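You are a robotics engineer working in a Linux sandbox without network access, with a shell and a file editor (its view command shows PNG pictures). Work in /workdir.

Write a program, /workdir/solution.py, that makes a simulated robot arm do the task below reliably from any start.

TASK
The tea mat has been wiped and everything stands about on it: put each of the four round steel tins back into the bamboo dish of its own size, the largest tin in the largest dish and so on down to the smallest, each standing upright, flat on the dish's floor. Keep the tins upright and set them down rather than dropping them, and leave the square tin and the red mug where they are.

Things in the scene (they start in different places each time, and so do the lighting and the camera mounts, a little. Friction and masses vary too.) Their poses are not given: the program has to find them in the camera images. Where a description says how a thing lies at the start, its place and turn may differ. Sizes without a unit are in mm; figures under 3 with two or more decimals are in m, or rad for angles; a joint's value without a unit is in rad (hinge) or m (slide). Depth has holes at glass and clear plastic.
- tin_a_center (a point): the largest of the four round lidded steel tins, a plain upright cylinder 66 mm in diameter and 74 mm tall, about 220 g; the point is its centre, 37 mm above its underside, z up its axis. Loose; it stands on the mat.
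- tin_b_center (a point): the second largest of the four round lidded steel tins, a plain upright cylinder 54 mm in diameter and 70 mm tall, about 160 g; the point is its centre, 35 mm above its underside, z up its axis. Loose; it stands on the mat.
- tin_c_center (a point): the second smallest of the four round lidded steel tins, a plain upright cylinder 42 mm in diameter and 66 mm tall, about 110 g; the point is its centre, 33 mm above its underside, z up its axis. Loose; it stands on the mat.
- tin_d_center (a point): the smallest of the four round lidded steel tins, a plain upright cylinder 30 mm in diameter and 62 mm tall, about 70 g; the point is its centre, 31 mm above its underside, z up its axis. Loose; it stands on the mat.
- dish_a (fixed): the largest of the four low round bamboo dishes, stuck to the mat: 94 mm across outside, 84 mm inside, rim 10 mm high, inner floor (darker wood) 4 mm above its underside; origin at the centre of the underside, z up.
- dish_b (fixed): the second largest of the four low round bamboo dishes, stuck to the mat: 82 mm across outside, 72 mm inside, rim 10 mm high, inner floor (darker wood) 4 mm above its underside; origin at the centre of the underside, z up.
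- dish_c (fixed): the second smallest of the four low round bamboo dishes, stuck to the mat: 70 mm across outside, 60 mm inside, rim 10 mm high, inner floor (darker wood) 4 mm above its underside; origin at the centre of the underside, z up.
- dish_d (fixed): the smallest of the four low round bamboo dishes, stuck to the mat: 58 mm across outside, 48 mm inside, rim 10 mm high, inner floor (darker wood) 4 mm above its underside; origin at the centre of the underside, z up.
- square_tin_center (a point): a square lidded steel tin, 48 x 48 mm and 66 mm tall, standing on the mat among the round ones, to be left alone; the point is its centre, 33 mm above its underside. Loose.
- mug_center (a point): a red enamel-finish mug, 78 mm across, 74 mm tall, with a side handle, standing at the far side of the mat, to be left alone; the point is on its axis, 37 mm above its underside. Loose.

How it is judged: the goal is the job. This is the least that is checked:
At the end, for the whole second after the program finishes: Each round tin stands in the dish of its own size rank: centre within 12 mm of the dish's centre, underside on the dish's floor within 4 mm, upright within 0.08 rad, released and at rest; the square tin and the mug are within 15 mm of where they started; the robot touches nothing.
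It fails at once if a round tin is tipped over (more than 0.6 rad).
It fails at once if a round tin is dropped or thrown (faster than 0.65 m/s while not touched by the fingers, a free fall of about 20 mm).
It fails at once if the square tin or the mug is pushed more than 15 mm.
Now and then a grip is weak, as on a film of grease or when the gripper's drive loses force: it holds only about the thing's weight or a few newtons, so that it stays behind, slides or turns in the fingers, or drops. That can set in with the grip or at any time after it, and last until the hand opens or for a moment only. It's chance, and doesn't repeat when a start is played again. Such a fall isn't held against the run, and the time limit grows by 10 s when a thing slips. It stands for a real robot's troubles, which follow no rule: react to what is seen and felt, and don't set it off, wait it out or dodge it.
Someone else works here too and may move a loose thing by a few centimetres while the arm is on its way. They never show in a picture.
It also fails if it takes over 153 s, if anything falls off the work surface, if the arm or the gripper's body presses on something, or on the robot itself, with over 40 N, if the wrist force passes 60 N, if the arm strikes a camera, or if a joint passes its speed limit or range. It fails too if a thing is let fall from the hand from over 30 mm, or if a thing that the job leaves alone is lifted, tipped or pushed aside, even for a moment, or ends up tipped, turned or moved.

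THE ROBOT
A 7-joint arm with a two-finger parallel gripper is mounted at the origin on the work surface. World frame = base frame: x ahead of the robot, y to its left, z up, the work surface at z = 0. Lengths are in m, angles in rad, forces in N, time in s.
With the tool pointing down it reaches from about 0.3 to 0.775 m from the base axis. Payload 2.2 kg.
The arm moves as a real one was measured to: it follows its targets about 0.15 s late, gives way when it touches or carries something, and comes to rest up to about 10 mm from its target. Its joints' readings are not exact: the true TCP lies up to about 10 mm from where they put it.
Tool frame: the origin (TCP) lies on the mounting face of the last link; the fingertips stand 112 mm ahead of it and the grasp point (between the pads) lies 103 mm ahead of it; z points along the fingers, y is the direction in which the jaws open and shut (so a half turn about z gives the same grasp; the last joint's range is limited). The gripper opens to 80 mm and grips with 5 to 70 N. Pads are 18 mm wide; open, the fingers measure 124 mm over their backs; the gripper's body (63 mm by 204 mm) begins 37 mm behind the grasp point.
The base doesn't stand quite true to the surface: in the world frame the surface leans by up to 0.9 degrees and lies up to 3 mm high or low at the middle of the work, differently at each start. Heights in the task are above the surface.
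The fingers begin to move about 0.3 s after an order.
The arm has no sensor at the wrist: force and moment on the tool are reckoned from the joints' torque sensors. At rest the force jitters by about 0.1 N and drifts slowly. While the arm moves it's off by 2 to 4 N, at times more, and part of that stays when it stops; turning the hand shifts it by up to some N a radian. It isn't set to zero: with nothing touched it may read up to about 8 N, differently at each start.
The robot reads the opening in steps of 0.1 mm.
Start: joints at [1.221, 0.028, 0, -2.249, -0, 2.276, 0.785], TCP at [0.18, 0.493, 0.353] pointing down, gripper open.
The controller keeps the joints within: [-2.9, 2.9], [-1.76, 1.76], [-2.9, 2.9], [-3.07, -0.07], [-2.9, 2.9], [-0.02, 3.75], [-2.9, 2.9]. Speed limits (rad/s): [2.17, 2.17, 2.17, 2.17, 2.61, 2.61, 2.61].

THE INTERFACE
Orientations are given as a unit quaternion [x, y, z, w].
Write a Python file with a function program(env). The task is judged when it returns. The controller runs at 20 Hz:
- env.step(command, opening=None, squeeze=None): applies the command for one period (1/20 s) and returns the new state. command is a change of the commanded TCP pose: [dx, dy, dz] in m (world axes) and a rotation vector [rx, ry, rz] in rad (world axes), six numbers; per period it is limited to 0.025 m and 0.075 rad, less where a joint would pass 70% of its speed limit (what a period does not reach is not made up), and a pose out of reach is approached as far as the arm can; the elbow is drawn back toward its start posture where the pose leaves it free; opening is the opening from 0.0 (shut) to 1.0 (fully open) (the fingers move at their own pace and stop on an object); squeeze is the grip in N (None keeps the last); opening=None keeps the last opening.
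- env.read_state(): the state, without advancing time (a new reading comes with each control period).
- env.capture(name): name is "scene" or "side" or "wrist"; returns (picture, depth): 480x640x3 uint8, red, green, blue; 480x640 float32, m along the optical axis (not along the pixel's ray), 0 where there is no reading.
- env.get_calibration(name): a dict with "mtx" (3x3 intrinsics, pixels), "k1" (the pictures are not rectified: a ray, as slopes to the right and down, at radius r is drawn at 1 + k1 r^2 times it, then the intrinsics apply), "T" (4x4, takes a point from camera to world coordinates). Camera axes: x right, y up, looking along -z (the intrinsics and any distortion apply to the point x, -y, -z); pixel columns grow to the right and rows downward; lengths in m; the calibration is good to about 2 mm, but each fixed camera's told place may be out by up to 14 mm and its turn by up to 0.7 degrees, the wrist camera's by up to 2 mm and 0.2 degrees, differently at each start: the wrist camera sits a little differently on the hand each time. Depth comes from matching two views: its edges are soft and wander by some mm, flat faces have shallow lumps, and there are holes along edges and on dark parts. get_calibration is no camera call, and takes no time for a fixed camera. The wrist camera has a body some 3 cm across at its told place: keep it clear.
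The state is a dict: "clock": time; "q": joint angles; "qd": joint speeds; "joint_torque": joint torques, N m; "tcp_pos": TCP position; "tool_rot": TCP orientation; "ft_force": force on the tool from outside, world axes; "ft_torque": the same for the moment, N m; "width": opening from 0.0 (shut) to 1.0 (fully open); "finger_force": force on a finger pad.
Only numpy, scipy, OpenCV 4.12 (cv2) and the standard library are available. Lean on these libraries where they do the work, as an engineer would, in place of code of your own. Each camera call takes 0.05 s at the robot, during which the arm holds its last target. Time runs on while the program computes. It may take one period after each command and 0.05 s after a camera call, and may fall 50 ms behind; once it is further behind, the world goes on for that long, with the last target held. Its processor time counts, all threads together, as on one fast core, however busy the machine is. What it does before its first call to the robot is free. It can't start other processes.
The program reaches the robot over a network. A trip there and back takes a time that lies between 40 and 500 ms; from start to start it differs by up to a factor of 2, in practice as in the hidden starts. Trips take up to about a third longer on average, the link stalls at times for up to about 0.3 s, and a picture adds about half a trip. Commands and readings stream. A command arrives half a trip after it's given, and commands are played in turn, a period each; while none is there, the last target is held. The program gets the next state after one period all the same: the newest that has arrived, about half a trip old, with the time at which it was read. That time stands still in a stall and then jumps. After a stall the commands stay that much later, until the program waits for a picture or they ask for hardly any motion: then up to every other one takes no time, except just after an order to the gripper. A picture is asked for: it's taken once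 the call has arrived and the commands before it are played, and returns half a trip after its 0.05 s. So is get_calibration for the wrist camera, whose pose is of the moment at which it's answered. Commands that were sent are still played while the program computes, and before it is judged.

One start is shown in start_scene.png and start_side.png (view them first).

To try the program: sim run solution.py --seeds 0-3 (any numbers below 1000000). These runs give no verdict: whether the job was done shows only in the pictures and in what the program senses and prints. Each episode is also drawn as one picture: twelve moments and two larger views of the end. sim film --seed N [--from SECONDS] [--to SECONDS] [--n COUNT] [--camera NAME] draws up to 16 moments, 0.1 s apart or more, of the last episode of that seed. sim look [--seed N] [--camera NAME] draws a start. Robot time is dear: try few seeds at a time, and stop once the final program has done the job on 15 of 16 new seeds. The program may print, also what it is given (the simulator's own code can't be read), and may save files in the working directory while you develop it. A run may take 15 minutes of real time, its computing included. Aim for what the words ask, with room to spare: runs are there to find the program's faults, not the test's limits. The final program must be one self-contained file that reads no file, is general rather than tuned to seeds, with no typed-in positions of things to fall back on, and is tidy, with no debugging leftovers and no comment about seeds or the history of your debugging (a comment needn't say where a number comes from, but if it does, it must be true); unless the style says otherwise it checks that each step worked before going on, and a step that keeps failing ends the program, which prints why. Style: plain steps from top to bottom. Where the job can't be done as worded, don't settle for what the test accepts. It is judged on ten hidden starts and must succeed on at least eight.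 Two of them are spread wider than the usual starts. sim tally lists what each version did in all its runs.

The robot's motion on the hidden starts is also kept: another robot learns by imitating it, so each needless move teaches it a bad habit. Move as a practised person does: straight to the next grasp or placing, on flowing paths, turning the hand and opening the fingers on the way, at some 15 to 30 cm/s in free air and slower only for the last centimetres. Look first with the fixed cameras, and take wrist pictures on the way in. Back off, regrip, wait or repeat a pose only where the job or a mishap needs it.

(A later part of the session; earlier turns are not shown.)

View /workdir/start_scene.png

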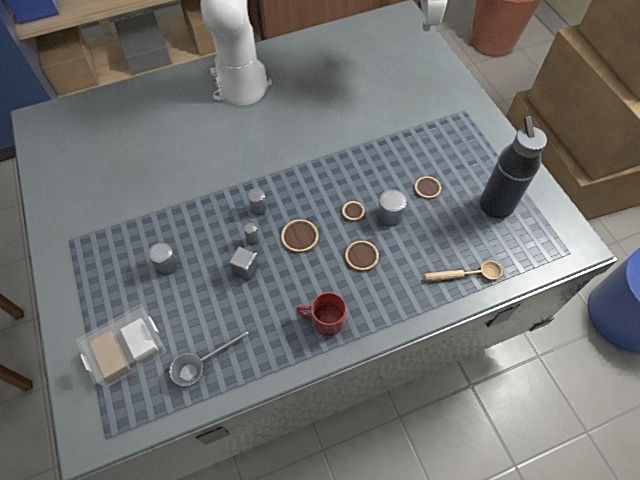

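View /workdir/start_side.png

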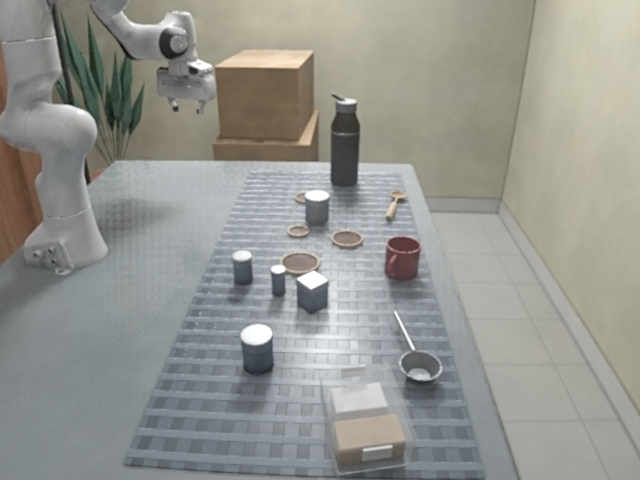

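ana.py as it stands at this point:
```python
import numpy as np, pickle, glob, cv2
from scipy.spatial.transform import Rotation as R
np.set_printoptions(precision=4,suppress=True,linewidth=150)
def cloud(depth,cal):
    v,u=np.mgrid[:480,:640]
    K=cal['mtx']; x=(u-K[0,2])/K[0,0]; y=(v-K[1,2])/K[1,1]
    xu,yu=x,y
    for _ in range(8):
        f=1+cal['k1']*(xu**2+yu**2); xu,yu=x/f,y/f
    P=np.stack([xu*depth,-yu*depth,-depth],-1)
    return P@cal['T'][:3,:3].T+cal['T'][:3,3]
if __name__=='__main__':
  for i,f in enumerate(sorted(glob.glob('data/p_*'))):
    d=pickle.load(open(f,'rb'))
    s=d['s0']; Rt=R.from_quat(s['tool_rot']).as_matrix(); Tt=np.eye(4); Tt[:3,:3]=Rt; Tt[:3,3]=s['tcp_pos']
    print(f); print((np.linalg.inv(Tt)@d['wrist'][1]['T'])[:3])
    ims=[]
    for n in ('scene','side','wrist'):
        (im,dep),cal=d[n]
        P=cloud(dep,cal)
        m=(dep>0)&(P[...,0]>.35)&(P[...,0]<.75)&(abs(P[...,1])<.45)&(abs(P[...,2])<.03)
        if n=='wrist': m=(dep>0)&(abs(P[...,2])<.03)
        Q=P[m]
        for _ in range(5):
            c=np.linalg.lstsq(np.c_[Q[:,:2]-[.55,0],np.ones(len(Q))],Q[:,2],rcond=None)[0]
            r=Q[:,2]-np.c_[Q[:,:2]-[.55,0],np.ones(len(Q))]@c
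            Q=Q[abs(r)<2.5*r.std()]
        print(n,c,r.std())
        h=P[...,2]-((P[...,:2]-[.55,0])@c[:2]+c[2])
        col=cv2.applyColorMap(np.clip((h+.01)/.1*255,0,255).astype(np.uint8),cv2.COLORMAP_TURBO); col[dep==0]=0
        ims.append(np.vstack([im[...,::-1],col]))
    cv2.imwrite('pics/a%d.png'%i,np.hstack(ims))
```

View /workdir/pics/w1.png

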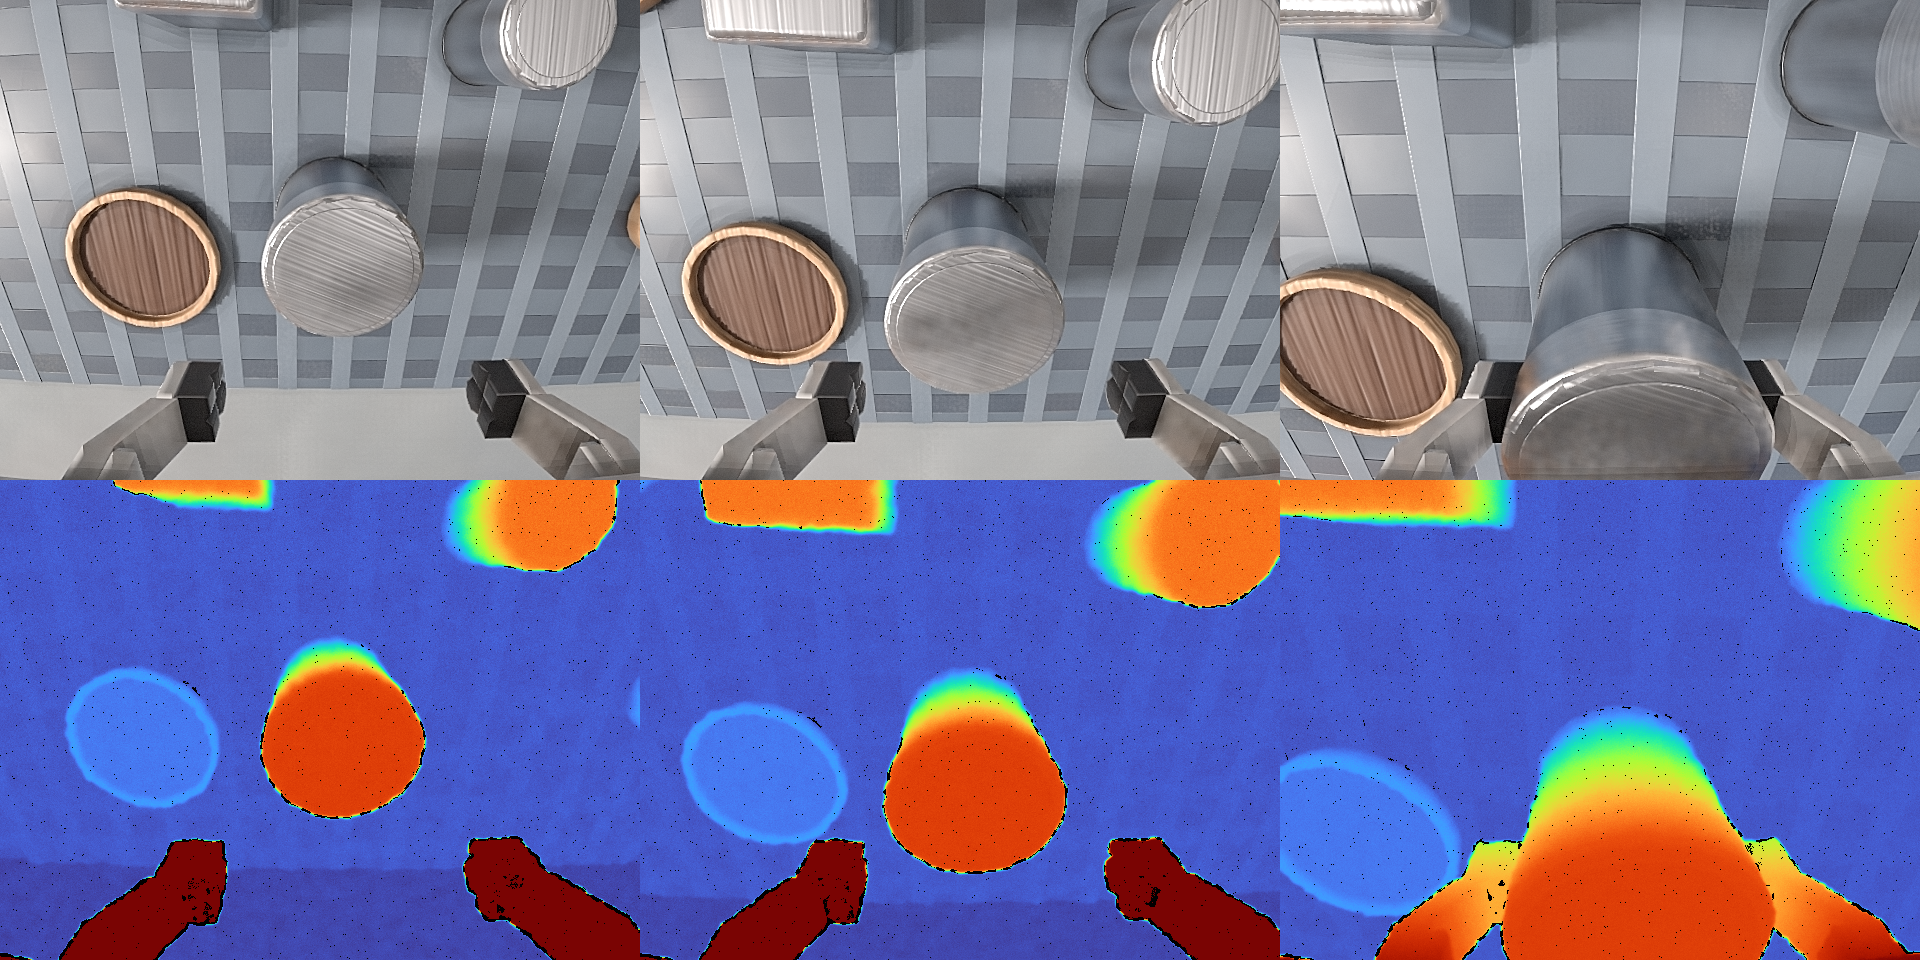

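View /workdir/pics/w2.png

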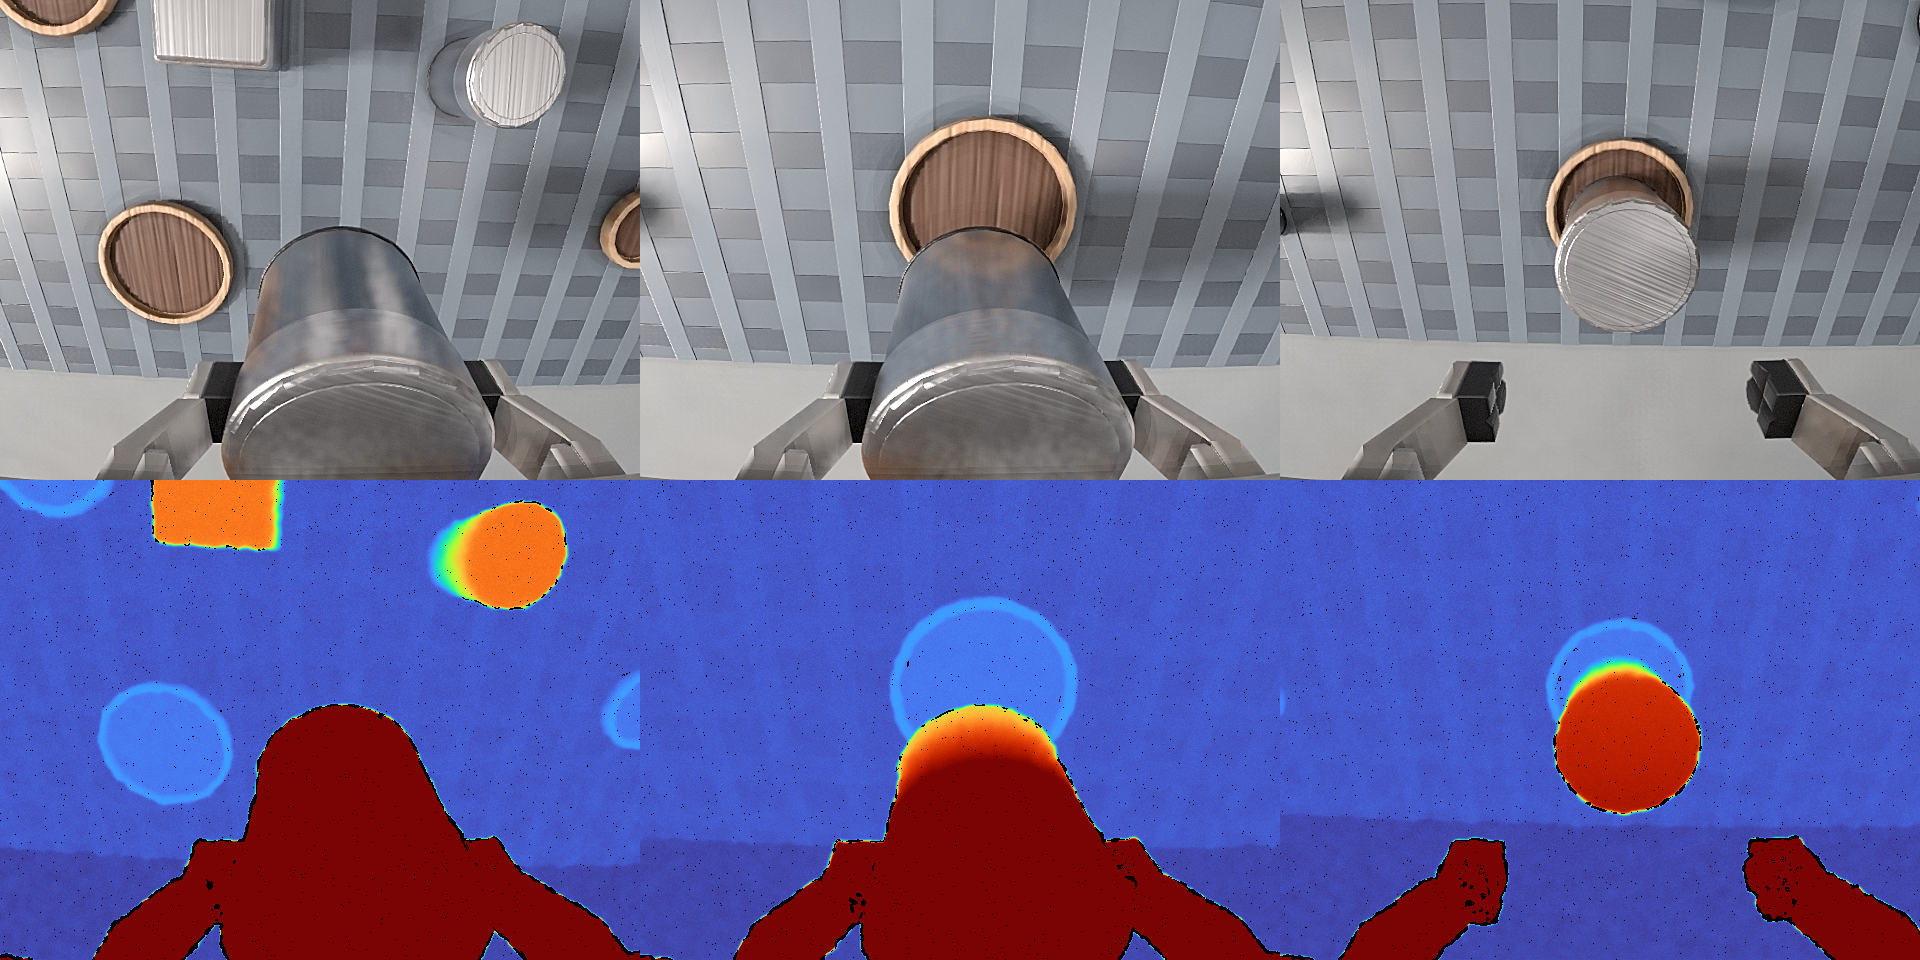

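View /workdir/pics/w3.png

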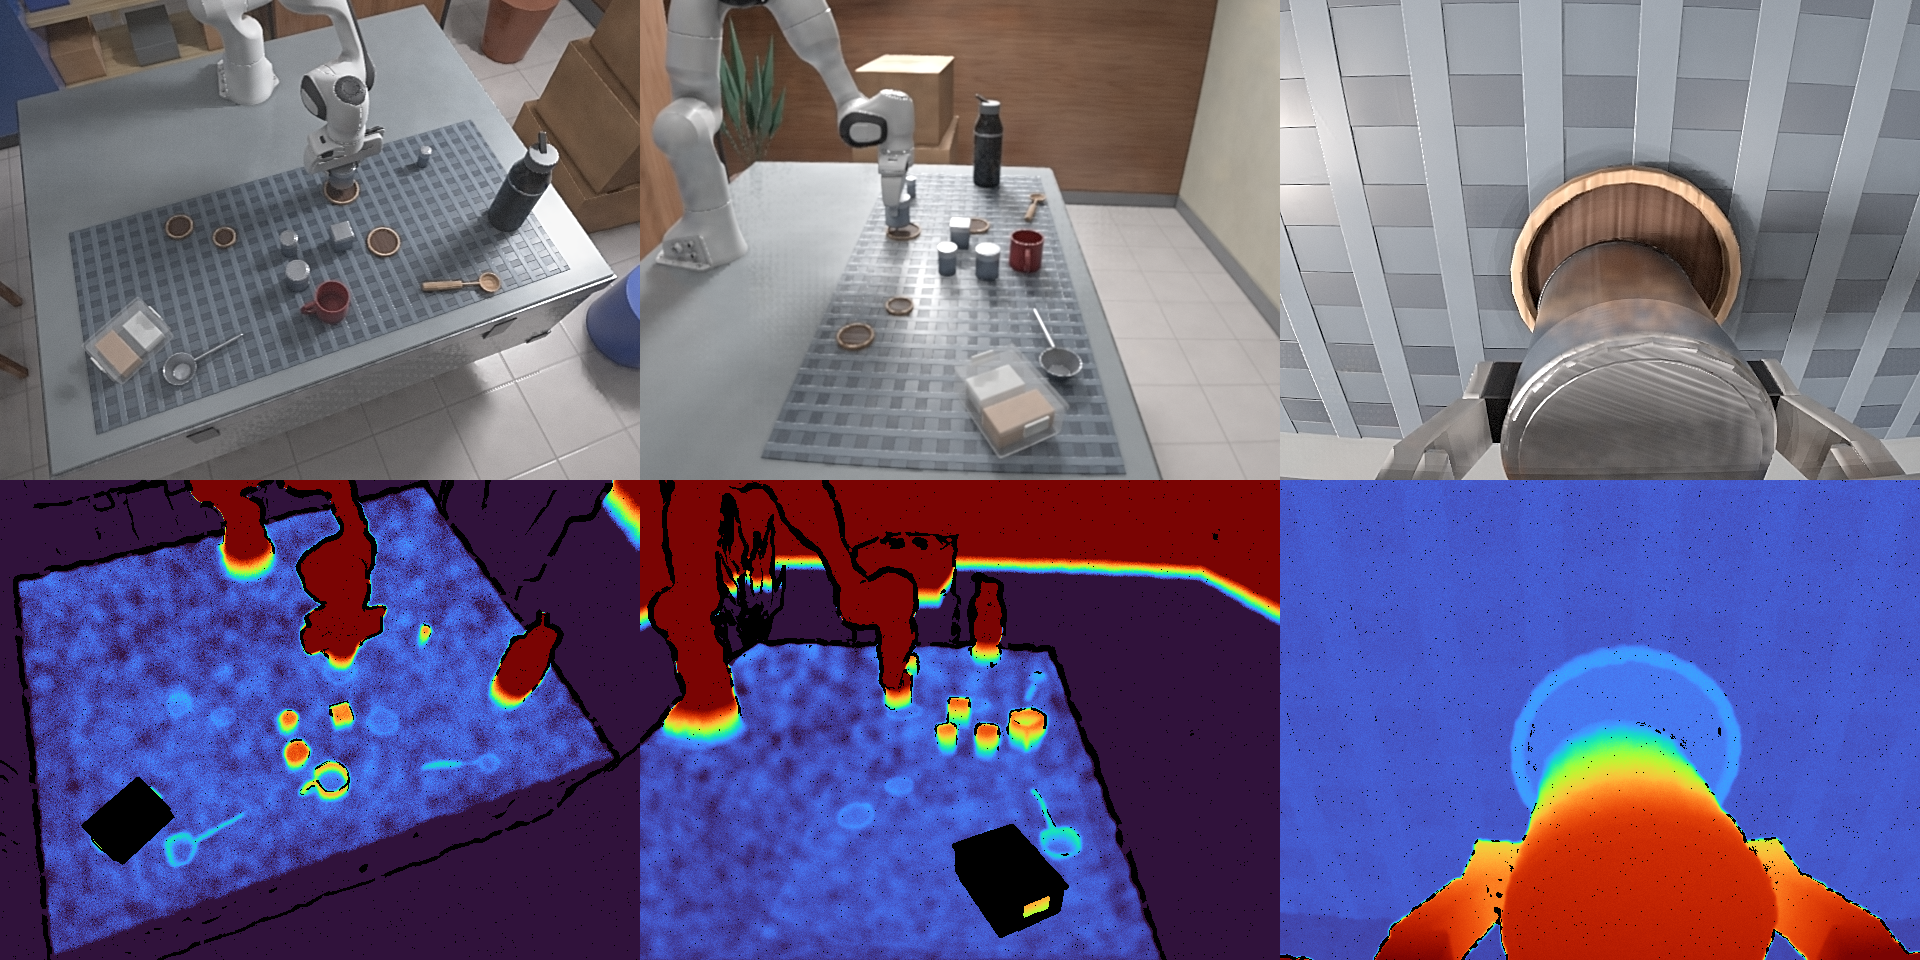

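```bash
cd /workdir; cat > kin.py <<'E'
import numpy as np
from scipy.spatial.transform import Rotation as R
DH=[(0,.333,0),(0,0,-np.pi/2),(0,.316,np.pi/2),(.0825,0,np.pi/2),(-.0825,.384,-np.pi/2),(0,0,np.pi/2),(.088,.107,np.pi/2)]
def fk(q):
    T=np.eye(4);ax=[];o=[]
    for (a,d,al),t in zip(DH,q):
        c,s,ca,sa=np.cos(t),np.sin(t),np.cos(al),np.sin(al)
        T=T@np.array([[c,-s,0,a],[s*ca,c*ca,-sa,-d*sa],[s*sa,c*sa,ca,d*ca],[0,0,0,1]])
        ax.append(T[:3,2]);o.append(T[:3,3])
    p=T[:3,3];J=np.array([np.r_[np.cross(a,p-b),a] for a,b in zip(ax,o)]).T
    return p,T[:3,:3]@R.from_euler('z',-np.pi/4).as_matrix(),J
def ik(q,p,Rm):
    q=q.copy()
    for _ in range(8):
        p0,R0,J=fk(q); e=np.r_[p-p0,R.from_matrix(Rm@R0.T).as_rotvec()]
        q+=np.linalg.pinv(J)@e
    return q
E
cat > ana4.py <<'E'
from ana import *
from kin import *
log,pics=pickle.load(open('data/q_1192372.pkl','rb'))
s=log[0][1]; print(fk(s['q'])[0],s['tcp_pos'])
for i,(t,s,op) in enumerate(log):
    Rc=(R.from_euler('z',t[3])*R.from_euler('x',np.pi))
    qc=ik(s['q'],t[:3],Rc.as_matrix())
    g=s['tcp_pos']+R.from_quat(s['tool_rot']).apply([0,0,.103])-t[:3]+[0,0,.103]
    if i%2==0 and i>50: print(i,'%.2f'%s['clock'],np.round(t[:3]*1e3),np.round(g*1e3,1),np.round((s['q']-qc)*1e3),np.round(s['qd'],2)[[1,3,5]],np.round(s['ft_force'][2],1),'%.1f'%(s['width']*80))
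E
python3 ana4.py
```

```text
[0.1797 0.4925 0.3527] [0.1797 0.4925 0.3527]
52 2.85 [419.  89. 245.] [-32.2  40.9  14.4] [ 46. -92.  59. -50. -57. -54.  49.] [0.21 0.07 0.15] -0.9 80.0
54 2.95 [426.  78. 242.] [-29.6  35.8  13.3] [ 39. -90.  50. -53. -72. -46.  56.] [0.22 0.12 0.11] -0.5 80.0
56 3.05 [431.  69. 239.] [-26.5  30.9  12.3] [ 33. -85.  41. -52. -78. -41.  58.] [0.22 0.14 0.08] -0.2 80.0
58 3.15 [435.  62. 237.] [-23.2  25.8  10.9] [ 29. -76.  32. -48. -75. -36.  55.] [0.22 0.14 0.06] -0.9 80.0
60 3.25 [438.  57. 236.] [-19.7  20.5   9.2] [ 24. -65.  23. -42. -68. -32.  51.] [0.2  0.13 0.05] -1.5 80.0
62 3.35 [440.  54. 235.] [-15.9  14.6   7.3] [ 19. -53.  14. -34. -59. -29.  45.] [0.17 0.12 0.03] -1.0 80.0
64 3.45 [441.  53. 235.] [-12.    8.1   5.3] [ 12. -39.   6. -24. -50. -27.  39.] [0.13 0.1  0.02] -0.0 80.0
66 4.42 [440.  53. 233.] [-4.8 -0.5  3.8] [  3. -18.  -4.  -3. -34. -31.  32.] [0. 0. 0.] -2.0 80.0
68 4.53 [438.  53. 228.] [-2.8 -0.9  8.8] [  3. -28.  -7.   3. -42. -47.  37.] [ 0. -0.  0.] -2.1 80.0
70 4.62 [435.  54. 222.] [-0.4 -1.4 15. ] [  2. -41. -10.  11. -53. -67.  43.] [ 0. -0.  0.] -1.9 80.0
72 4.72 [433.  54. 217.] [ 1.4 -1.5 19.1] [  2. -50. -13.  16. -60. -81.  47.] [0.05 0.   0.03] -1.7 80.0
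74 4.83 [433.  55. 215.] [ 1.3 -1.2 17.6] [  3. -45. -13.  17. -57. -80.  47.] [ 0.11 -0.04  0.12] -0.2 80.0
76 4.92 [433.  55. 215.] [-0.9 -0.5 11.4] [  5. -31. -10.  12. -48. -64.  45.] [ 0.15 -0.07  0.19] -0.4 80.0
78 5.03 [433.  55. 215.] [-3.1  0.1  4.9] [  7. -16.  -8.   6. -39. -46.  41.] [ 0.13 -0.04  0.16] -0.6 80.0
80 5.12 [433.  55. 215.] [-3.7  0.3  1. ] [  8.  -6.  -7.   5. -35. -35.  39.] [ 0.06 -0.    0.07] 0.2 80.0
82 5.22 [433.  55. 215.] [-3.4  0.3  0.3] [  8.  -3.  -7.   5. -32. -31.  37.] [-0.   -0.    0.02] 1.0 80.0
84 5.76 [433.  55. 212.] [-3.1  0.1  2.8] [  7. -11.  -7.   4. -30. -37.  36.] [ 0.  0. -0.] 0.9 80.0
86 5.86 [433.  55. 205.] [-3.1  0.1 10.4] [  9. -34. -12.   3. -45. -57.  47.] [ 0. -0. -0.] 0.9 80.0
88 5.96 [433.  55. 194.] [-3.1  0.2 21.3] [ 13. -67. -20.  -0. -68. -87.  63.] [-0.  0.  0.] 0.9 80.0
90 6.06 [433.  55. 182.] [-3.1  0.4 32.8] [  18. -104.  -31.   -5.  -92. -117.   81.] [ 0.04 -0.01  0.06] 1.6 80.0
92 6.16 [433.  55. 171.] [-3.8  0.3 39.6] [  25. -127.  -41.  -13. -106. -132.   92.] [ 0.17 -0.03  0.2 ] 1.1 80.0
94 6.26 [433.  55. 163.] [-5.2  0.2 37.9] [  30. -126.  -45.  -19. -102. -125.   89.] [ 0.32 -0.01  0.31] 0.9 80.0
96 6.36 [433.  55. 161.] [-6.5 -0.  28. ] [ 31. -98. -42. -21. -81. -98.  74.] [0.39 0.   0.37] -0.4 80.0
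98 6.46 [433.  55. 161.] [-8.1 -0.3 15.1] [ 30. -59. -35. -20. -57. -62.  57.] [0.36 0.02 0.32] -1.0 80.0
100 6.56 [433.  55. 161.] [-8.2 -0.4  5.3] [ 28. -28. -28. -15. -40. -36.  45.] [0.25 0.06 0.19] -1.3 80.0
102 6.66 [433.  55. 161.] [-6.8 -0.4  0.5] [ 26. -11. -25.  -9. -32. -25.  39.] [0.1  0.06 0.05] -0.7 80.0
104 6.76 [433.  55. 161.] [-5.2 -0.2  0.1] [ 23.  -7. -22.  -4. -28. -24.  36.] [-0.    0.03  0.  ] 0.1 80.0
106 6.86 [433.  55. 161.] [-4.2 -0.1  0.6] [ 22.  -7. -21.  -2. -26. -24.  34.] [ 0.    0.01 -0.  ] -0.2 80.0
108 7.38 [433.  55. 161.] [-4.3  0.2  0.4] [ 16.  -6. -15.  -2. -17. -24.  28.] [ 0. -0.  0.] -0.2 80.0
110 7.48 [433.  55. 161.] [-4.3  0.2  0.4] [ 16.  -6. -15.  -2. -17. -24.  28.] [-0. -0.  0.] -0.3 80.0
112 7.58 [433.  55. 161.] [-4.3  0.3  0.4] [ 16.  -6. -15.  -2. -17. -24.  28.] [0. 0. 0.] -0.2 80.0
114 7.68 [433.  55. 161.] [-4.3  0.3  0.3] [ 15.  -6. -14.  -2. -16. -24.  27.] [-0. -0.  0.] -0.2 80.0
116 7.78 [433.  55. 161.] [-4.4  0.4  0.3] [ 14.  -6. -13.  -2. -14. -24.  26.] [ 0. -0. -0.] -0.1 78.4
118 7.88 [433.  55. 161.] [-4.4  0.4  0.2] [ 13.  -6. -11.  -2. -12. -24.  24.] [ 0.  0. -0.] -0.1 70.0
120 7.98 [433.  55. 161.] [-4.4  0.5  0.2] [ 12.  -6. -10.  -2. -10. -24.  23.] [-0.  0. -0.] 1.6 65.1
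122 8.08 [433.  55. 161.] [-4.3  0.5  0.2] [ 11.  -6.  -9.  -1.  -8. -24.  21.] [-0.  0.  0.] 2.7 65.1
124 8.18 [433.  55. 161.] [-4.2  0.5  0.2] [  9.  -6.  -8.  -1.  -7. -24.  20.] [0. 0. 0.] 3.1 65.1
126 8.28 [433.  55. 161.] [-4.1  0.5  0.2] [  8.  -6.  -7.  -1.  -5. -24.  19.] [ 0.  0. -0.] 3.4 65.1
128 8.38 [433.  55. 161.] [-4.   0.4  0.3] [  7.  -6.  -6.  -1.  -3. -24.  18.] [-0.  0. -0.] 3.7 65.1
130 8.48 [433.  55. 161.] [-3.9  0.4  0.3] [  6.  -6.  -5.  -1.  -1. -24.  16.] [-0.  0.  0.] 4.0 65.1
132 9.02 [433.  55. 162.] [-3.7  0.4 -1.2] [  2.  -1.  -1.   1.   2. -21.   9.] [ 0.  0. -0.] 5.1 65.1
134 9.12 [433.  55. 174.] [ -3.7   0.4 -12.8] [-4. 36.  8.  8. 14.  9.  0.] [-0. -0.  0.] 5.1 65.1
136 9.22 [433.  55. 194.] [ -3.6   0.4 -33.3] [-16. 100.  25.  16.  35.  65. -15.] [-0.  0. -0.] 5.0 65.1
138 9.32 [433.  55. 219.] [ -3.2   0.4 -57.9] [-29. 174.  43.  21.  58. 134. -33.] [-0.    0.01 -0.  ] -2.8 65.1
140 9.42 [433.  55. 242.] [ -0.5   1.1 -77.6] [-39. 234.  56.  22.  73. 201. -49.] [-0.18  0.01 -0.02] -5.6 65.1
142 9.52 [433.  55. 259.] [  4.5   2.8 -81.2] [-35. 246.  53.  19.  73. 228. -52.] [-0.49  0.02 -0.42] -5.2 65.1
144 9.62 [433.  55. 265.] [  8.6   4.7 -64.2] [-17. 199.  33.  20.  59. 187. -43.] [-0.74  0.02 -0.7 ] -4.1 65.1
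146 9.72 [433.  55. 265.] [ 10.3   5.4 -36.4] [ -2. 122.  15.  20.  43. 113. -32.] [-0.77 -0.   -0.74] -2.6 65.1
148 9.82 [433.  55. 265.] [  9.4   5.  -12.4] [  3.  54.   5.  20.  32.  47. -26.] [-0.56 -0.03 -0.53] -1.4 65.1
150 9.92 [433.  55. 265.] [ 6.2  3.9 -0.4] [  3.  14.   2.  13.  27.  13. -23.] [-0.22 -0.1  -0.15] -2.5 65.1
152 10.02 [433.  55. 265.] [ 2.4  2.8 -0.4] [  3.   6.   1.   4.  25.   9. -23.] [ 0.01 -0.07 -0.  ] -4.8 65.1
154 10.54 [436.  55. 265.] [-4.   1.4 -3.1] [  2.  -1.   0. -13.  23.  11. -22.] [-0.  0. -0.] -3.3 65.1
156 10.64 [445.  57. 265.] [-12.9  -0.4  -3.1] [  1. -24.  -1. -42.  19.  18. -21.] [ 0.  0. -0.] -3.3 65.1
158 10.74 [459.  60. 265.] [-27.   -3.4  -3.1] [ -1. -60.  -2. -90.  13.  29. -19.] [0. 0. 0.] -3.3 65.1
160 10.84 [477.  64. 265.] [-44.9  -7.1  -2.6] [  -3. -107.   -3. -151.    6.   45.  -17.] [0.01 0.06 0.  ] -3.8 65.1
162 10.93 [499.  69. 265.] [-62.  -10.6  -0.4] [  -4. -157.   -4. -215.   -1.   67.  -15.] [0.11 0.22 0.  ] -4.5 65.1
164 11.04 [524.  74. 265.] [-73. -13.   3.] [  -5. -195.   -3. -266.   -7.   94.  -12.] [ 0.29  0.43 -0.03] -4.1 65.1
166 11.14 [549.  79. 265.] [-80.5 -14.7   5. ] [  -4. -219.   -3. -305.  -12.  116.  -10.] [ 0.45  0.62 -0.12] -4.8 65.1
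168 11.24 [573.  84. 265.] [-83.4 -15.7   5.8] [  -2. -229.   -4. -328.  -15.  133.   -9.] [ 0.56  0.77 -0.18] -4.0 65.1
170 11.34 [595.  89. 265.] [-81.6 -15.6   5.5] [   1. -225.   -4. -334.  -17.  145.   -7.] [ 0.62  0.87 -0.24] -3.1 65.1
172 11.44 [614.  93. 265.] [-75.2 -14.5   4.6] [   3. -210.   -4. -322.  -18.  148.   -7.] [ 0.64  0.91 -0.28] -3.8 65.1
174 11.54 [628.  96. 265.] [-64.9 -12.6   3.5] [   5. -184.   -5. -292.  -18.  142.   -6.] [ 0.62  0.91 -0.31] -3.8 65.1
176 11.64 [637.  98. 265.] [-51.2  -9.8   2.3] [   6. -149.   -5. -243.  -17.  126.   -5.] [ 0.56  0.85 -0.31] -3.7 65.1
178 11.74 [640.  98. 265.] [-34.8  -6.6   1. ] [   6. -105.   -4. -176.  -16.  101.   -4.] [ 0.48  0.74 -0.29] -4.6 65.1
180 11.83 [640.  98. 258.] [-20.6  -3.7   6.5] [   7.  -76.   -4. -113.  -15.   63.   -3.] [ 0.39  0.6  -0.25] -3.2 65.1
182 11.94 [640.  98. 241.] [-9.1 -1.6 22.4] [  7. -70.  -5. -56. -16.   8.  -1.] [ 0.25  0.38 -0.17] -3.7 65.1
184 12.04 [640.  98. 219.] [-3.9 -0.8 42.4] [  8. -91.  -6. -29. -18. -44.   0.] [ 0.12  0.15 -0.07] -3.0 65.1
186 12.14 [640.  98. 202.] [-3.9 -0.9 54.8] [   8. -112.   -8.  -26.  -19.  -76.    1.] [ 0.13 -0.   -0.  ] -1.7 65.1
188 12.24 [640.  98. 195.] [-7.5 -1.6 48.1] [   8. -103.   -8.  -27.  -18.  -86.    0.] [ 0.29 -0.    0.06] -1.1 65.2
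190 13.76 [640.  98. 193.] [-2.7 -1.1 -2.1] [  7.   2.  -6.  -0. -15. -11.  -1.] [ 0.  0. -0.] -2.4 65.1
192 13.86 [640.  98. 191.] [-2.7 -1.1 -0.1] [  7.  -2.  -6.  -1. -15. -15.  -1.] [ 0. -0. -0.] -2.5 65.1
194 13.96 [640.  98. 189.] [-2.7 -1.1  1.9] [  7.  -6.  -6.  -1. -15. -18.  -1.] [-0. -0.  0.] -2.5 65.1
196 14.06 [640.  98. 187.] [-2.8 -1.   3.9] [  7. -10.  -6.  -2. -15. -21.  -1.] [-0.  0. -0.] -2.5 65.1
198 14.16 [640.  98. 185.] [-3.  -1.   5.4] [  7. -13.  -6.  -3. -14. -25.  -1.] [ 0.02 -0.    0.  ] -2.0 65.1
200 14.26 [640.  98. 183.] [-3.6 -1.1  5.8] [  7. -15.  -6.  -3. -14. -28.  -1.] [ 0.03 -0.   -0.  ] -1.8 65.1
202 14.36 [640.  98. 181.] [-4.5 -1.2  5.5] [  6. -15.  -6.  -4. -14. -31.  -1.] [0.04 0.   0.  ] -2.3 65.1
204 14.46 [640.  98. 179.] [-5.3 -1.3  5.2] [  6. -15.  -6.  -5. -13. -34.  -1.] [ 0.03 -0.    0.  ] -3.1 65.1
206 14.56 [640.  98. 177.] [-5.8 -1.3  5.3] [  6. -16.  -6.  -6. -13. -36.  -1.] [ 0.03 -0.    0.03] -2.9 65.1
208 14.66 [640.  98. 175.] [-6.  -1.3  5.6] [  6. -17.  -5.  -6. -13. -36.  -1.] [0.03 0.   0.03] -2.9 65.1
210 14.76 [640.  98. 173.] [-6.2 -1.3  5.7] [  6. -18.  -5.  -7. -12. -36.  -1.] [ 0.03 -0.    0.03] -2.7 65.1
212 14.86 [640.  98. 171.] [-6.3 -1.3  5.6] [  6. -18.  -5.  -8. -12. -36.  -1.] [ 0.04 -0.    0.04] -2.8 65.1
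214 14.96 [640.  98. 169.] [-6.5 -1.4  5.6] [  6. -19.  -5.  -9. -12. -35.  -1.] [ 0.04 -0.    0.04] -2.6 65.1
216 15.06 [640.  98. 167.] [-6.7 -1.3  5.6] [  6. -19.  -5. -10. -12. -35.  -1.] [ 0.04 -0.    0.04] -2.9 65.1
218 15.16 [640.  98. 165.] [-6.8 -1.4  5.6] [  6. -20.  -5. -11. -11. -34.  -1.] [0.04 0.   0.04] -2.5 65.1
220 15.26 [640.  98. 163.] [-7.  -1.3  5.7] [  5. -20.  -5. -12. -11. -33.  -1.] [ 0.04 -0.    0.04] -3.4 65.1
222 15.36 [640.  98. 161.] [-7.  -1.3  6.2] [  5. -22.  -5. -13. -11. -33.  -1.] [-0.    0.    0.03] 1.1 65.1
224 15.46 [640.  98. 159.] [-6.7 -1.3  8.2] [  5. -26.  -5. -14. -11. -35.  -1.] [0.   0.   0.01] 0.3 65.1
226 15.56 [640.  98. 157.] [-6.6 -1.3 10.1] [  5. -29.  -5. -15. -11. -37.  -1.] [0.   0.   0.01] 1.7 65.1
228 15.66 [640.  98. 155.] [-6.5 -1.2 12. ] [  5. -33.  -5. -16. -10. -39.  -1.] [0.   0.   0.01] 3.5 65.1
230 15.76 [640.  98. 153.] [-6.4 -1.2 13.9] [  5. -37.  -5. -17. -10. -42.  -1.] [0.   0.   0.01] 5.3 65.1
232 15.86 [640.  98. 151.] [-6.4 -1.2 15.8] [  6. -41.  -5. -18. -10. -44.  -0.] [ 0.   -0.    0.01] 7.0 65.1
234 15.96 [640.  98. 149.] [-6.3 -1.1 17.8] [  6. -45.  -5. -20. -10. -46.   0.] [0.   0.   0.01] 8.9 65.1
236 16.06 [640.  98. 147.] [-6.2 -1.1 19.7] [  6. -49.  -5. -21. -10. -49.   0.] [ 0.   -0.    0.01] 10.9 65.1
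238 16.16 [640.  98. 145.] [-6.1 -1.1 21.6] [  6. -53.  -6. -22. -10. -51.   1.] [0.   0.   0.01] 12.7 65.1
240 16.26 [640.  98. 145.] [-6.  -1.  21.6] [  6. -53.  -6. -22. -10. -50.   1.] [0.   0.   0.01] 14.6 65.1
242 16.36 [640.  98. 145.] [-6.  -1.  21.5] [  6. -53.  -6. -22. -10. -50.   1.] [-0.   -0.    0.01] 16.4 65.1
244 16.88 [640.  98. 145.] [-5.7 -1.  21.5] [  6. -53.  -5. -22. -10. -49.   1.] [0. 0. 0.] 17.0 65.1
246 16.98 [640.  98. 145.] [-5.7 -1.  21.5] [  6. -53.  -5. -22. -10. -49.   1.] [ 0.  0. -0.] 17.1 65.1
248 17.08 [640.  98. 145.] [-5.7 -1.  21.5] [  6. -53.  -5. -22. -10. -49.   1.] [-0.  0. -0.] 17.1 65.1
250 17.18 [640.  98. 145.] [-5.7 -1.  21.5] [  6. -53.  -5. -22. -10. -49.   1.] [ 0.  0. -0.] 17.1 65.1
252 17.28 [640.  98. 145.] [-5.7 -1.  21.5] [  6. -53.  -5. -22. -10. -49.   1.] [-0. -0. -0.] 17.2 65.1
254 17.38 [640.  98. 145.] [-7.1 -0.9 16. ] [  5. -44.  -5. -22.  -9. -43.   1.] [ 0.2  -0.    0.14] -0.5 70.6
256 17.48 [640.  98. 145.] [-6.7 -1.   7.9] [  5. -27.  -4. -20.  -8. -24.   1.] [0.05 0.06 0.07] 7.9 78.4
258 17.58 [640.  98. 145.] [-5.7 -1.2  7.9] [  5. -25.  -4. -17.  -8. -24.   0.] [-0. -0.  0.] 4.5 79.8
260 17.68 [640.  98. 145.] [-5.7 -1.2  7.9] [  5. -25.  -4. -17.  -8. -24.   0.] [ 0. -0.  0.] 4.5 80.0
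262 17.78 [640.  98. 145.] [-5.7 -1.1  7.9] [  5. -25.  -4. -17.  -8. -24.   0.] [-0. -0. -0.] 4.5 80.0
264 17.88 [640.  98. 146.] [-5.7 -1.1  6.5] [  5. -22.  -4. -16.  -8. -21.   0.] [-0.  0.  0.] 4.5 80.0
266 17.98 [640.  98. 158.] [-5.7 -1.1 -4.6] [  4.   1.  -4. -10.  -7.  -5.   0.] [-0. -0. -0.] 4.5 80.0
268 18.08 [640.  98. 178.] [ -5.7  -1.1 -24.6] [ 3. 42. -2. -0. -6. 27. -1.] [-0.  0. -0.] 4.5 80.0
270 18.18 [640.  98. 202.] [ -5.4  -1.  -49.4] [ 2. 90. -1.  7. -5. 68. -2.] [ 0.    0.01 -0.  ] -0.6 80.0
272 18.28 [640.  98. 227.] [ -2.8  -0.3 -71.8] [  1. 135.   1.  15.  -3. 112.  -3.] [-0.04  0.09  0.  ] -2.1 80.0
274 18.38 [640.  98. 247.] [  3.8   0.9 -79.8] [  0. 155.   2.  20.  -2. 145.  -3.] [-0.27  0.05 -0.15] -2.3 80.0
276 18.48 [640.  98. 259.] [  8.5   1.8 -67.2] [  0. 135.   2.  21.  -1. 134.  -4.] [-0.49  0.01 -0.43] -2.4 80.0
278 18.58 [640.  98. 260.] [ 10.2   2.3 -38.5] [-0. 84.  2. 21. -1. 87. -4.] [-0.53 -0.   -0.53] -2.3 80.0
280 18.68 [640.  98. 260.] [  9.5   2.3 -12.1] [-0. 37.  2. 20. -1. 38. -4.] [-0.39 -0.01 -0.41] 0.4 80.0
282 18.77 [640.  98. 260.] [7.4 1.9 1.8] [-0. 10.  1. 17. -0. 11. -4.] [-0.19 -0.06 -0.18] -0.4 80.0
```

```bash
cd /workdir; cat > solution.py <<'E'
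"""Put each of the four round tins into the bamboo dish of its size.

The scene camera maps the mat. Then, for each tin: move over it, look with the wrist camera,
grasp it, carry it over its dish, look again, set it down by touch and let go.
Lengths are in metres. Positions of the hand are those of the grasp point between the pads.
"""
import itertools
from collections import Counter, namedtuple

import cv2
import numpy as np
from scipy.optimize import least_squares, linear_sum_assignment
from scipy.spatial.transform import Rotation

# The things. A lid's size is the diameter of a circle of the same area.
Size = namedtuple("Size", "diameter height")
TINS = {"a": Size(0.066, 0.074), "b": Size(0.054, 0.070),
        "c": Size(0.042, 0.066), "d": Size(0.030, 0.062)}
LIDS = {**TINS, "square": Size(0.054, 0.065)}
SQUARE_DIAGONAL = 0.068
DISHES = {"a": 0.094, "b": 0.082, "c": 0.070, "d": 0.058}
RIM_WIDTH, RIM_HEIGHT, FLOOR_HEIGHT = 0.005, 0.010, 0.004

# The robot.
PERIOD = 0.05
REACH = (0.28, 0.80)
TCP_TO_GRASP = np.array([0.0, 0.0, 0.103])
FULL_OPENING = 0.080
SQUEEZE = 35.0
YAW_RANGE = (-1.7, 2.6)      # about the direction from the base, within the last joint's range
FRICTION_LEAD = 0.006        # joint friction pulls the hand outward going up, inward going down

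# The motion.
FREE_SPEED, NEAR_SPEED, TOUCH_SPEED, TURN_SPEED = 0.28, 0.14, 0.03, 1.1
LOOK_HEIGHT = 0.112          # of the open hand above the mat, for the picture of a tin
HOVER_HEIGHT = 0.030         # of a held tin's underside, for the picture of its dish
ARCH = 0.025                 # a move passes this much higher than it ends
SIDE_MARGIN, TOP_MARGIN = 0.035, 0.030
TRIES = 4

UP = np.array([0.0, 0.0, 1.0])


class Mishap(Exception):
    """A step did not work; the tin is not in the hand and can be tried again."""


class GiveUp(Exception):
    """A step keeps failing; the program ends."""


def distance(a, b):
    """Distance seen from above."""
    return np.linalg.norm(np.asarray(a)[..., :2] - np.asarray(b)[..., :2], axis=-1)


def turn_between(a, b):
    """The smallest rotation that takes direction a to direction b."""
    return Rotation.align_vectors([b], [a])[0]


# ---------------------------------------------------------------- seeing

class Plane:
    """A roughly level plane z = a x + b y + c."""

    def __init__(self, a, b, c):
        self.slope, self.offset = np.array([a, b]), c
        self.normal = np.array([-a, -b, 1.0]) / np.sqrt(a * a + b * b + 1.0)

    def z(self, xy):
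        return np.asarray(xy)[..., :2] @ self.slope + self.offset

    def above(self, xy, height):
        return np.array([xy[0], xy[1], self.z(xy) + height])

    @classmethod
    def fit(cls, points):
        """Fit to the greater part of the points, leaving out those that stand off it."""
        points = points[::len(points) // 2000 + 1].astype(float)
        terms = np.c_[points[:, :2], np.ones(len(points))]
        error = np.abs(points[:, 2] - np.median(points[:, 2]))
        for _ in range(8):
            keep = error <= np.percentile(error, 60)
            solution = np.linalg.lstsq(terms[keep], points[keep, 2], rcond=None)[0]
            error = np.abs(terms @ solution - points[:, 2])
        return cls(*solution)


class Camera:
    def __init__(self, env, name, stride):
        self.env, self.name, self.stride = env, name, stride
        calibration = env.get_calibration(name)
        self.pose = np.asarray(calibration["T"])
        rows, columns = np.mgrid[0:480:stride, 0:640:stride]
        pixels = np.stack([columns, rows], -1).reshape(-1, 1, 2).astype(np.float32)
        slopes = cv2.undistortPoints(pixels, np.asarray(calibration["mtx"]),
                                     np.array([calibration["k1"], 0.0, 0.0, 0.0]))[:, 0]
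        self.rays = np.c_[slopes[:, 0], -slopes[:, 1], -np.ones(len(slopes))].astype(np.float32)

    def capture(self):
        """Points in the camera's frame, and their colours."""
        picture, depth = self.env.capture(self.name)
        depth = depth[::self.stride, ::self.stride].ravel()
        colours = picture[::self.stride, ::self.stride].reshape(-1, 3)
        seen = (depth > 0) & (depth < 2.0)
        return self.rays[seen] * depth[seen, None], colours[seen]


class View:
    """One picture as points in the world, each with its height above the mat and its colour."""

    def __init__(self, points, colours, pose):
        self.origin = pose[:3, 3]
        points = points @ pose[:3, :3].T.astype(np.float32) + self.origin.astype(np.float32)
        radius = np.hypot(points[:, 0], points[:, 1])
        near = (points[:, 0] > 0.2) & (radius < REACH[1] + 0.15) & (points[:, 2] > -0.06)
        self.points, radius = points[near], radius[near]
        ground = (self.points[:, 2] < 0.045) & (radius > REACH[0]) & (radius < REACH[1])
        if ground.sum() < 500:
            raise GiveUp("the camera does not see the mat")
        self.mat = Plane.fit(self.points[ground])
        self.height = self.points[:, 2] - self.mat.z(self.points)
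        red, green, blue = colours[near].astype(np.float32).T
        warmth = (red - blue) / (red + blue + 10.0)
        warm = warmth > np.median(warmth[ground][::16]) + 0.15
        self.red = warm & (red - green > 0.8 * (red - blue)) & (red > 1.4 * green)
        self.wood = warm & ~self.red
        self.brightness = red + green + blue

    def along_rays(self, index, plane, height=0.0):
        """Where the rays of these points meet a plane: steadier than their own depth."""
        rays = self.points[index] - self.origin
        drop = plane.z(self.origin) + height - self.origin[2]
        return self.origin + rays * (drop / (rays[:, 2] - rays[:, :2] @ plane.slope))[:, None]


def clusters(index, xy, cell=0.003):
    """Split the indexed points into the solid patches that they form seen from above."""
    if len(index) == 0:
        return []
    cells = tuple(((xy - xy.min(0)) / cell).astype(int).T + 3)
    grid = np.zeros((cells[0].max() + 4, cells[1].max() + 4), np.uint8)
    grid[cells] = 1
    for operation in (cv2.MORPH_CLOSE, cv2.MORPH_OPEN):
        grid = cv2.morphologyEx(grid, operation, np.ones((3, 3), np.uint8))
    count, labels = cv2.connectedComponents(grid)
    labels = labels[cells]
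    return [index[labels == k] for k in range(1, count) if np.sum(labels == k) >= 25]


Lid = namedtuple("Lid", "centre axis diameter height roundness")


def find_lids(view, most_height=0.10):
    """The flat tops of the things that are about as tall as a tin."""
    index = np.flatnonzero((view.height > 0.046) & (view.height < most_height))
    lids = []
    for patch in clusters(index, view.points[index, :2]):
        height = np.percentile(view.height[patch], 75)
        top = patch[view.height[patch] > height - 0.014]
        if height > 0.088 or view.red[patch].mean() > 0.3:
            continue
        plane = Plane.fit(view.points[top])
        if view.origin[2] > 0.5:        # from afar the depth is too lumpy to show a lid's lean
            plane = Plane(*view.mat.slope, view.mat.offset + height)
        else:
            top = top[np.abs(view.points[top, 2] - plane.z(view.points[top])) < 0.003]
        outline = cv2.convexHull(1000 * view.along_rays(top, plane)[:, :2].astype(np.float32))
        moments = cv2.moments(outline)
        if moments["m00"] < 100:
            continue
        xy = np.array([moments["m10"], moments["m01"]]) / moments["m00"] / 1000
        diameter = np.sqrt(4 * moments["m00"] / np.pi) / 1000
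        roundness = 1000 * diameter / (2 * cv2.minEnclosingCircle(outline)[1])
        lids.append(Lid(plane.above(xy, 0.0), plane.normal, diameter,
                        plane.z(xy) - view.mat.z(xy), roundness))
    return lids
E
cat > t1.py <<'E'
from ana import *
import solution as S, time
class Fake:
    def __init__(s,p,c): s.p,s.c=p,c
    def get_calibration(s,n): return s.c
    def capture(s,n): return s.p
def view(p,c,stride):
    cam=S.Camera(Fake(p,c),'x',stride); t=time.process_time(); v=S.View(*cam.capture(),cam.pose); return v,time.process_time()-t
if __name__=='__main__':
  for f in sorted(glob.glob('data/p_*')):
    d=pickle.load(open(f,'rb')); v,t=view(*d['scene'],1); t0=time.process_time(); L=S.find_lids(v); print(f,t,time.process_time()-t0)
    for l in sorted(L,key=lambda l:l.diameter): print('  ',l.centre[:2],'%.1f %.1f %.2f'%(l.diameter*1e3,l.height*1e3,l.roundness))
    idx=np.flatnonzero(v.wood&(v.height<.018))
    for p in S.clusters(idx,v.along_rays(idx,v.mat,.008)[:,:2]):
        xy=v.along_rays(p,v.mat,.008)[:,:2]; c,r=cv2.minEnclosingCircle((xy*1e3).astype(np.float32)); dd=S.distance(xy,np.array(c)/1e3)*1e3
        print('     dish',np.round(c),round(2*r,1),round(cv2.contourArea(cv2.convexHull((xy*1e3).astype(np.float32)))/np.pi/r/r,2),np.median(v.brightness[p][dd<r*.6]) if (dd<r*.6).any() else 0,np.percentile(v.brightness[p][dd>r*.75],75))
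  for f in sorted(glob.glob('data/q_*')):
    log,pics=pickle.load(open(f,'rb'))
    for k in (1,2,3,6,12):
        v,t=view(pics[k][1],pics[k][2],2);print(f,k,t,v.mat.slope,v.mat.z(pics[k][4]['tcp_pos']))
        for l in S.find_lids(v): print('  ',l.centre,l.axis,'%.1f %.1f %.2f'%(l.diameter*1e3,l.height*1e3,l.roundness))
E
OMP_NUM_THREADS=1 python3 t1.py
```

```text
data/p_0_1192372.pkl 0.04871707200000008 0.039642307999999904
   [ 0.7133 -0.4043] 13.3 56.2 0.67
   [0.4361 0.32  ] 26.9 59.4 0.68
   [ 0.6938 -0.0999] 38.8 65.2 0.81
   [0.6564 0.4657] 40.3 87.5 0.73
   [ 0.5495 -0.2085] 50.2 70.7 0.89
   [0.623  0.2157] 53.9 63.3 0.84
   [0.4431 0.0522] 64.3 75.3 0.93
     dish [ 401. -239.] 80.1 0.86 248.0 566.0
     dish [489. -93.] 68.9 0.81 249.0 568.5
     dish [518. 157.] 92.0 0.89 250.0 581.5
     dish [640.  98.] 102.4 0.92 292.0 630.0
     dish [804. 263.] 113.2 0.26 638.5 623.75
     dish [828. 362.] 65.7 0.71 568.5 589.5
data/p_1_1174178.pkl 0.046950701999999955 0.030704242999999964
   [0.6963 0.5062] 21.6 85.5 0.54
   [0.6823 0.4792] 25.9 84.7 0.79
   [0.4376 0.216 ] 27.6 58.8 0.86
   [ 0.5558 -0.2309] 44.5 66.5 0.88
   [ 0.4274 -0.2511] 51.5 72.7 0.88
   [ 0.638  -0.2631] 54.3 64.6 0.84
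   [0.461  0.3775] 68.3 75.6 0.83
     dish [ 473. -134.] 86.7 0.89 289.0 542.25
     dish [511. -15.] 59.7 0.9 271.0 551.75
     dish [688. -40.] 100.5 0.9 311.0 558.75
     dish [700. 126.] 72.4 0.91 324.0 553.5
     dish [800. 258.] 104.8 0.21 433.5 566.25
     dish [827. 359.] 63.3 0.71 615.5 502.0
data/p_2_1186228.pkl 0.04147654799999989 0.02917353399999989
   [0.7075 0.4808] 15.5 86.6 0.51
   [ 0.3943 -0.1822] 31.5 61.4 0.80
   [0.6834 0.4577] 37.1 86.3 0.67
   [0.5348 0.3213] 40.2 68.3 0.88
   [0.7035 0.0223] 51.0 68.8 0.93
   [0.4243 0.1892] 52.2 64.0 0.85
   [ 0.5322 -0.1584] 66.9 75.5 0.92
     dish [485. -27.] 101.6 0.9 247.0 533.5
     dish [483.  77.] 61.8 0.89 257.0 522.0
     dish [ 626. -106.] 89.4 0.88 253.0 548.75
     dish [667. 141.] 77.5 0.88 258.0 544.25
     dish [794. 274.] 105.9 0.28 443.0 507.75
     dish [821. 374.] 68.7 0.68 537.5 460.25
data/p_3_1172769.pkl 0.058392306000000005 0.03958256799999993
   [0.6732 0.4563] 18.4 86.3 0.69
   [0.6892 0.4613] 18.5 87.5 0.79
   [0.7093 0.4815] 23.9 86.5 0.63
   [0.4409 0.372 ] 26.8 62.4 0.68
   [ 0.5728 -0.0568] 35.4 67.8 0.86
   [0.6004 0.0673] 48.8 65.3 0.87
   [ 0.6664 -0.0683] 50.7 71.2 0.88
   [0.483  0.0106] 64.2 75.7 0.89
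     dish [ 413. -304.] 69.6 0.93 220.0 439.5
     dish [445. 130.] 94.8 0.93 262.0 413.0
     dish [ 483. -202.] 57.7 0.88 225.0 414.75
     dish [632. 171.] 82.8 0.92 265.0 403.0
     dish [792. 262.] 105.0 0.25 358.0 443.0
     dish [821. 363.] 60.0 0.74 459.5 384.5
data/p_4_1197755.pkl 0.05981105799999997 0.04059460800000014
   [0.6889 0.4342] 12.1 85.2 0.57
   [0.6742 0.4301] 13.3 85.9 0.62
   [0.7095 0.4508] 27.7 85.3 0.76
   [ 0.5947 -0.1836] 29.0 61.2 0.78
   [ 0.4973 -0.1885] 34.9 65.9 0.80
   [0.4681 0.3344] 54.2 71.6 0.80
   [ 0.4917 -0.0539] 55.3 64.9 0.88
   [0.4936 0.0401] 63.6 75.1 0.88
     dish [ 457. -259.] 60.4 0.82 237.0 361.0
     dish [508. 174.] 84.3 0.92 287.0 433.5
     dish [606.  93.] 96.0 0.93 283.0 428.0
     dish [ 607. -302.] 75.3 0.88 249.0 443.0
     dish [788. 260.] 105.0 0.26 432.5 534.5
     dish [815. 362.] 61.7 0.74 497.0 348.5
data/p_5_1182924.pkl 0.0588325460000001 0.034640384999999885
   [0.7441 0.4793] 25.5 87.6 0.61
   [0.5269 0.1257] 31.7 60.4 0.78
   [0.7146 0.4559] 34.0 84.4 0.64
   [ 0.5393 -0.0367] 41.2 65.8 0.87
   [0.4272 0.0408] 50.8 72.1 0.88
   [0.6358 0.1827] 52.7 66.4 0.85
   [0.4935 0.2976] 64.7 76.8 0.82
     dish [ 425. -262.] 87.6 0.89 218.0 488.0
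     dish [ 534. -356.] 75.9 0.86 225.0 488.5
     dish [ 591. -224.] 98.8 0.91 231.5 518.5
     dish [ 673. -123.] 61.6 0.85 248.5 505.0
     dish [797. 252.] 104.9 0.24 583.0 624.0
     dish [820. 356.] 62.8 0.75 558.0 434.0
data/q_1172769.pkl 1 0.026875522000000096 [0.017  0.0055] 0.00898761876170038
   [0.4923 0.0087 0.0842] [-0.0111  0.0003  0.9999] 64.3 75.0 0.98
   [ 0.5799 -0.0626  0.0773] [-0.0263 -0.0104  0.9996] 35.9 67.0 0.84
data/q_1172769.pkl 2 0.027836092999999895 [0.0181 0.0048] 0.010164276244888299
   [0.4901 0.0095 0.0854] [-0.0108 -0.0034  0.9999] 64.3 75.0 0.98
   [ 0.5788 -0.0612  0.0786] [-0.0249 -0.0051  0.9997] 36.7 67.0 0.86
data/q_1172769.pkl 3 0.028476842999999974 [0.0176 0.0079] 0.010025600426965172
   [0.4891 0.0137 0.0851] [-0.0137 -0.0055  0.9999] 68.6 75.0 0.82
   [ 0.5807 -0.0604  0.078 ] [-0.0181  0.0006  0.9998] 39.1 66.9 0.92
   [0.5881 0.0648 0.0784] [-0.1005 -0.0054  0.9949] 25.6 66.2 0.53
data/q_1172769.pkl 6 0.028244513000000193 [0.018  0.0023] 0.010496518935411843
   [ 0.5833 -0.0623  0.0789] [-0.0124 -0.0001  0.9999] 41.3 66.9 0.97
   [0.5957 0.0632 0.0789] [-0.0168 -0.007   0.9998] 37.4 66.3 0.72
data/q_1172769.pkl 12 0.027362942999999973 [0.0153 0.0069] 0.009425120336975859
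   [0.453  0.1265 0.091 ] [ 0.0732 -0.0087  0.9973] 63.9 81.4 0.98
data/q_1192372.pkl 1 0.028755682999999976 [ 0.004  -0.0038] 0.006606201182388923
   [0.4342 0.0559 0.0818] [0.0018 0.0041 1.    ] 64.2 75.2 0.98
data/q_1192372.pkl 2 0.029031063000000135 [ 0.0062 -0.004 ] 0.007731919162103149
   [0.4327 0.0566 0.083 ] [0.0012 0.0037 1.    ] 64.4 75.3 0.98
data/q_1192372.pkl 3 0.0289665939999999 [ 0.0049 -0.0022] 0.007729033444441578
   [0.4301 0.051  0.083 ] [-0.0036  0.0012  1.    ] 70.7 75.3 0.77
data/q_1192372.pkl 6 0.028272471999999826 [ 0.0081 -0.0059] 0.007751938216733071
data/q_1192372.pkl 12 0.02847220299999975 [ 0.0038 -0.0098] 0.0050397121219773085
   [0.4353 0.3168 0.0633] [ 0.3242 -0.129   0.9372] 20.1 61.2 0.75
   [0.6157 0.2139 0.0704] [-0.      0.0093  1.    ] 53.1 66.6 0.84
   [0.6364 0.0973 0.0843] [-0.0025  0.0066  1.    ] 64.4 79.2 0.97
```

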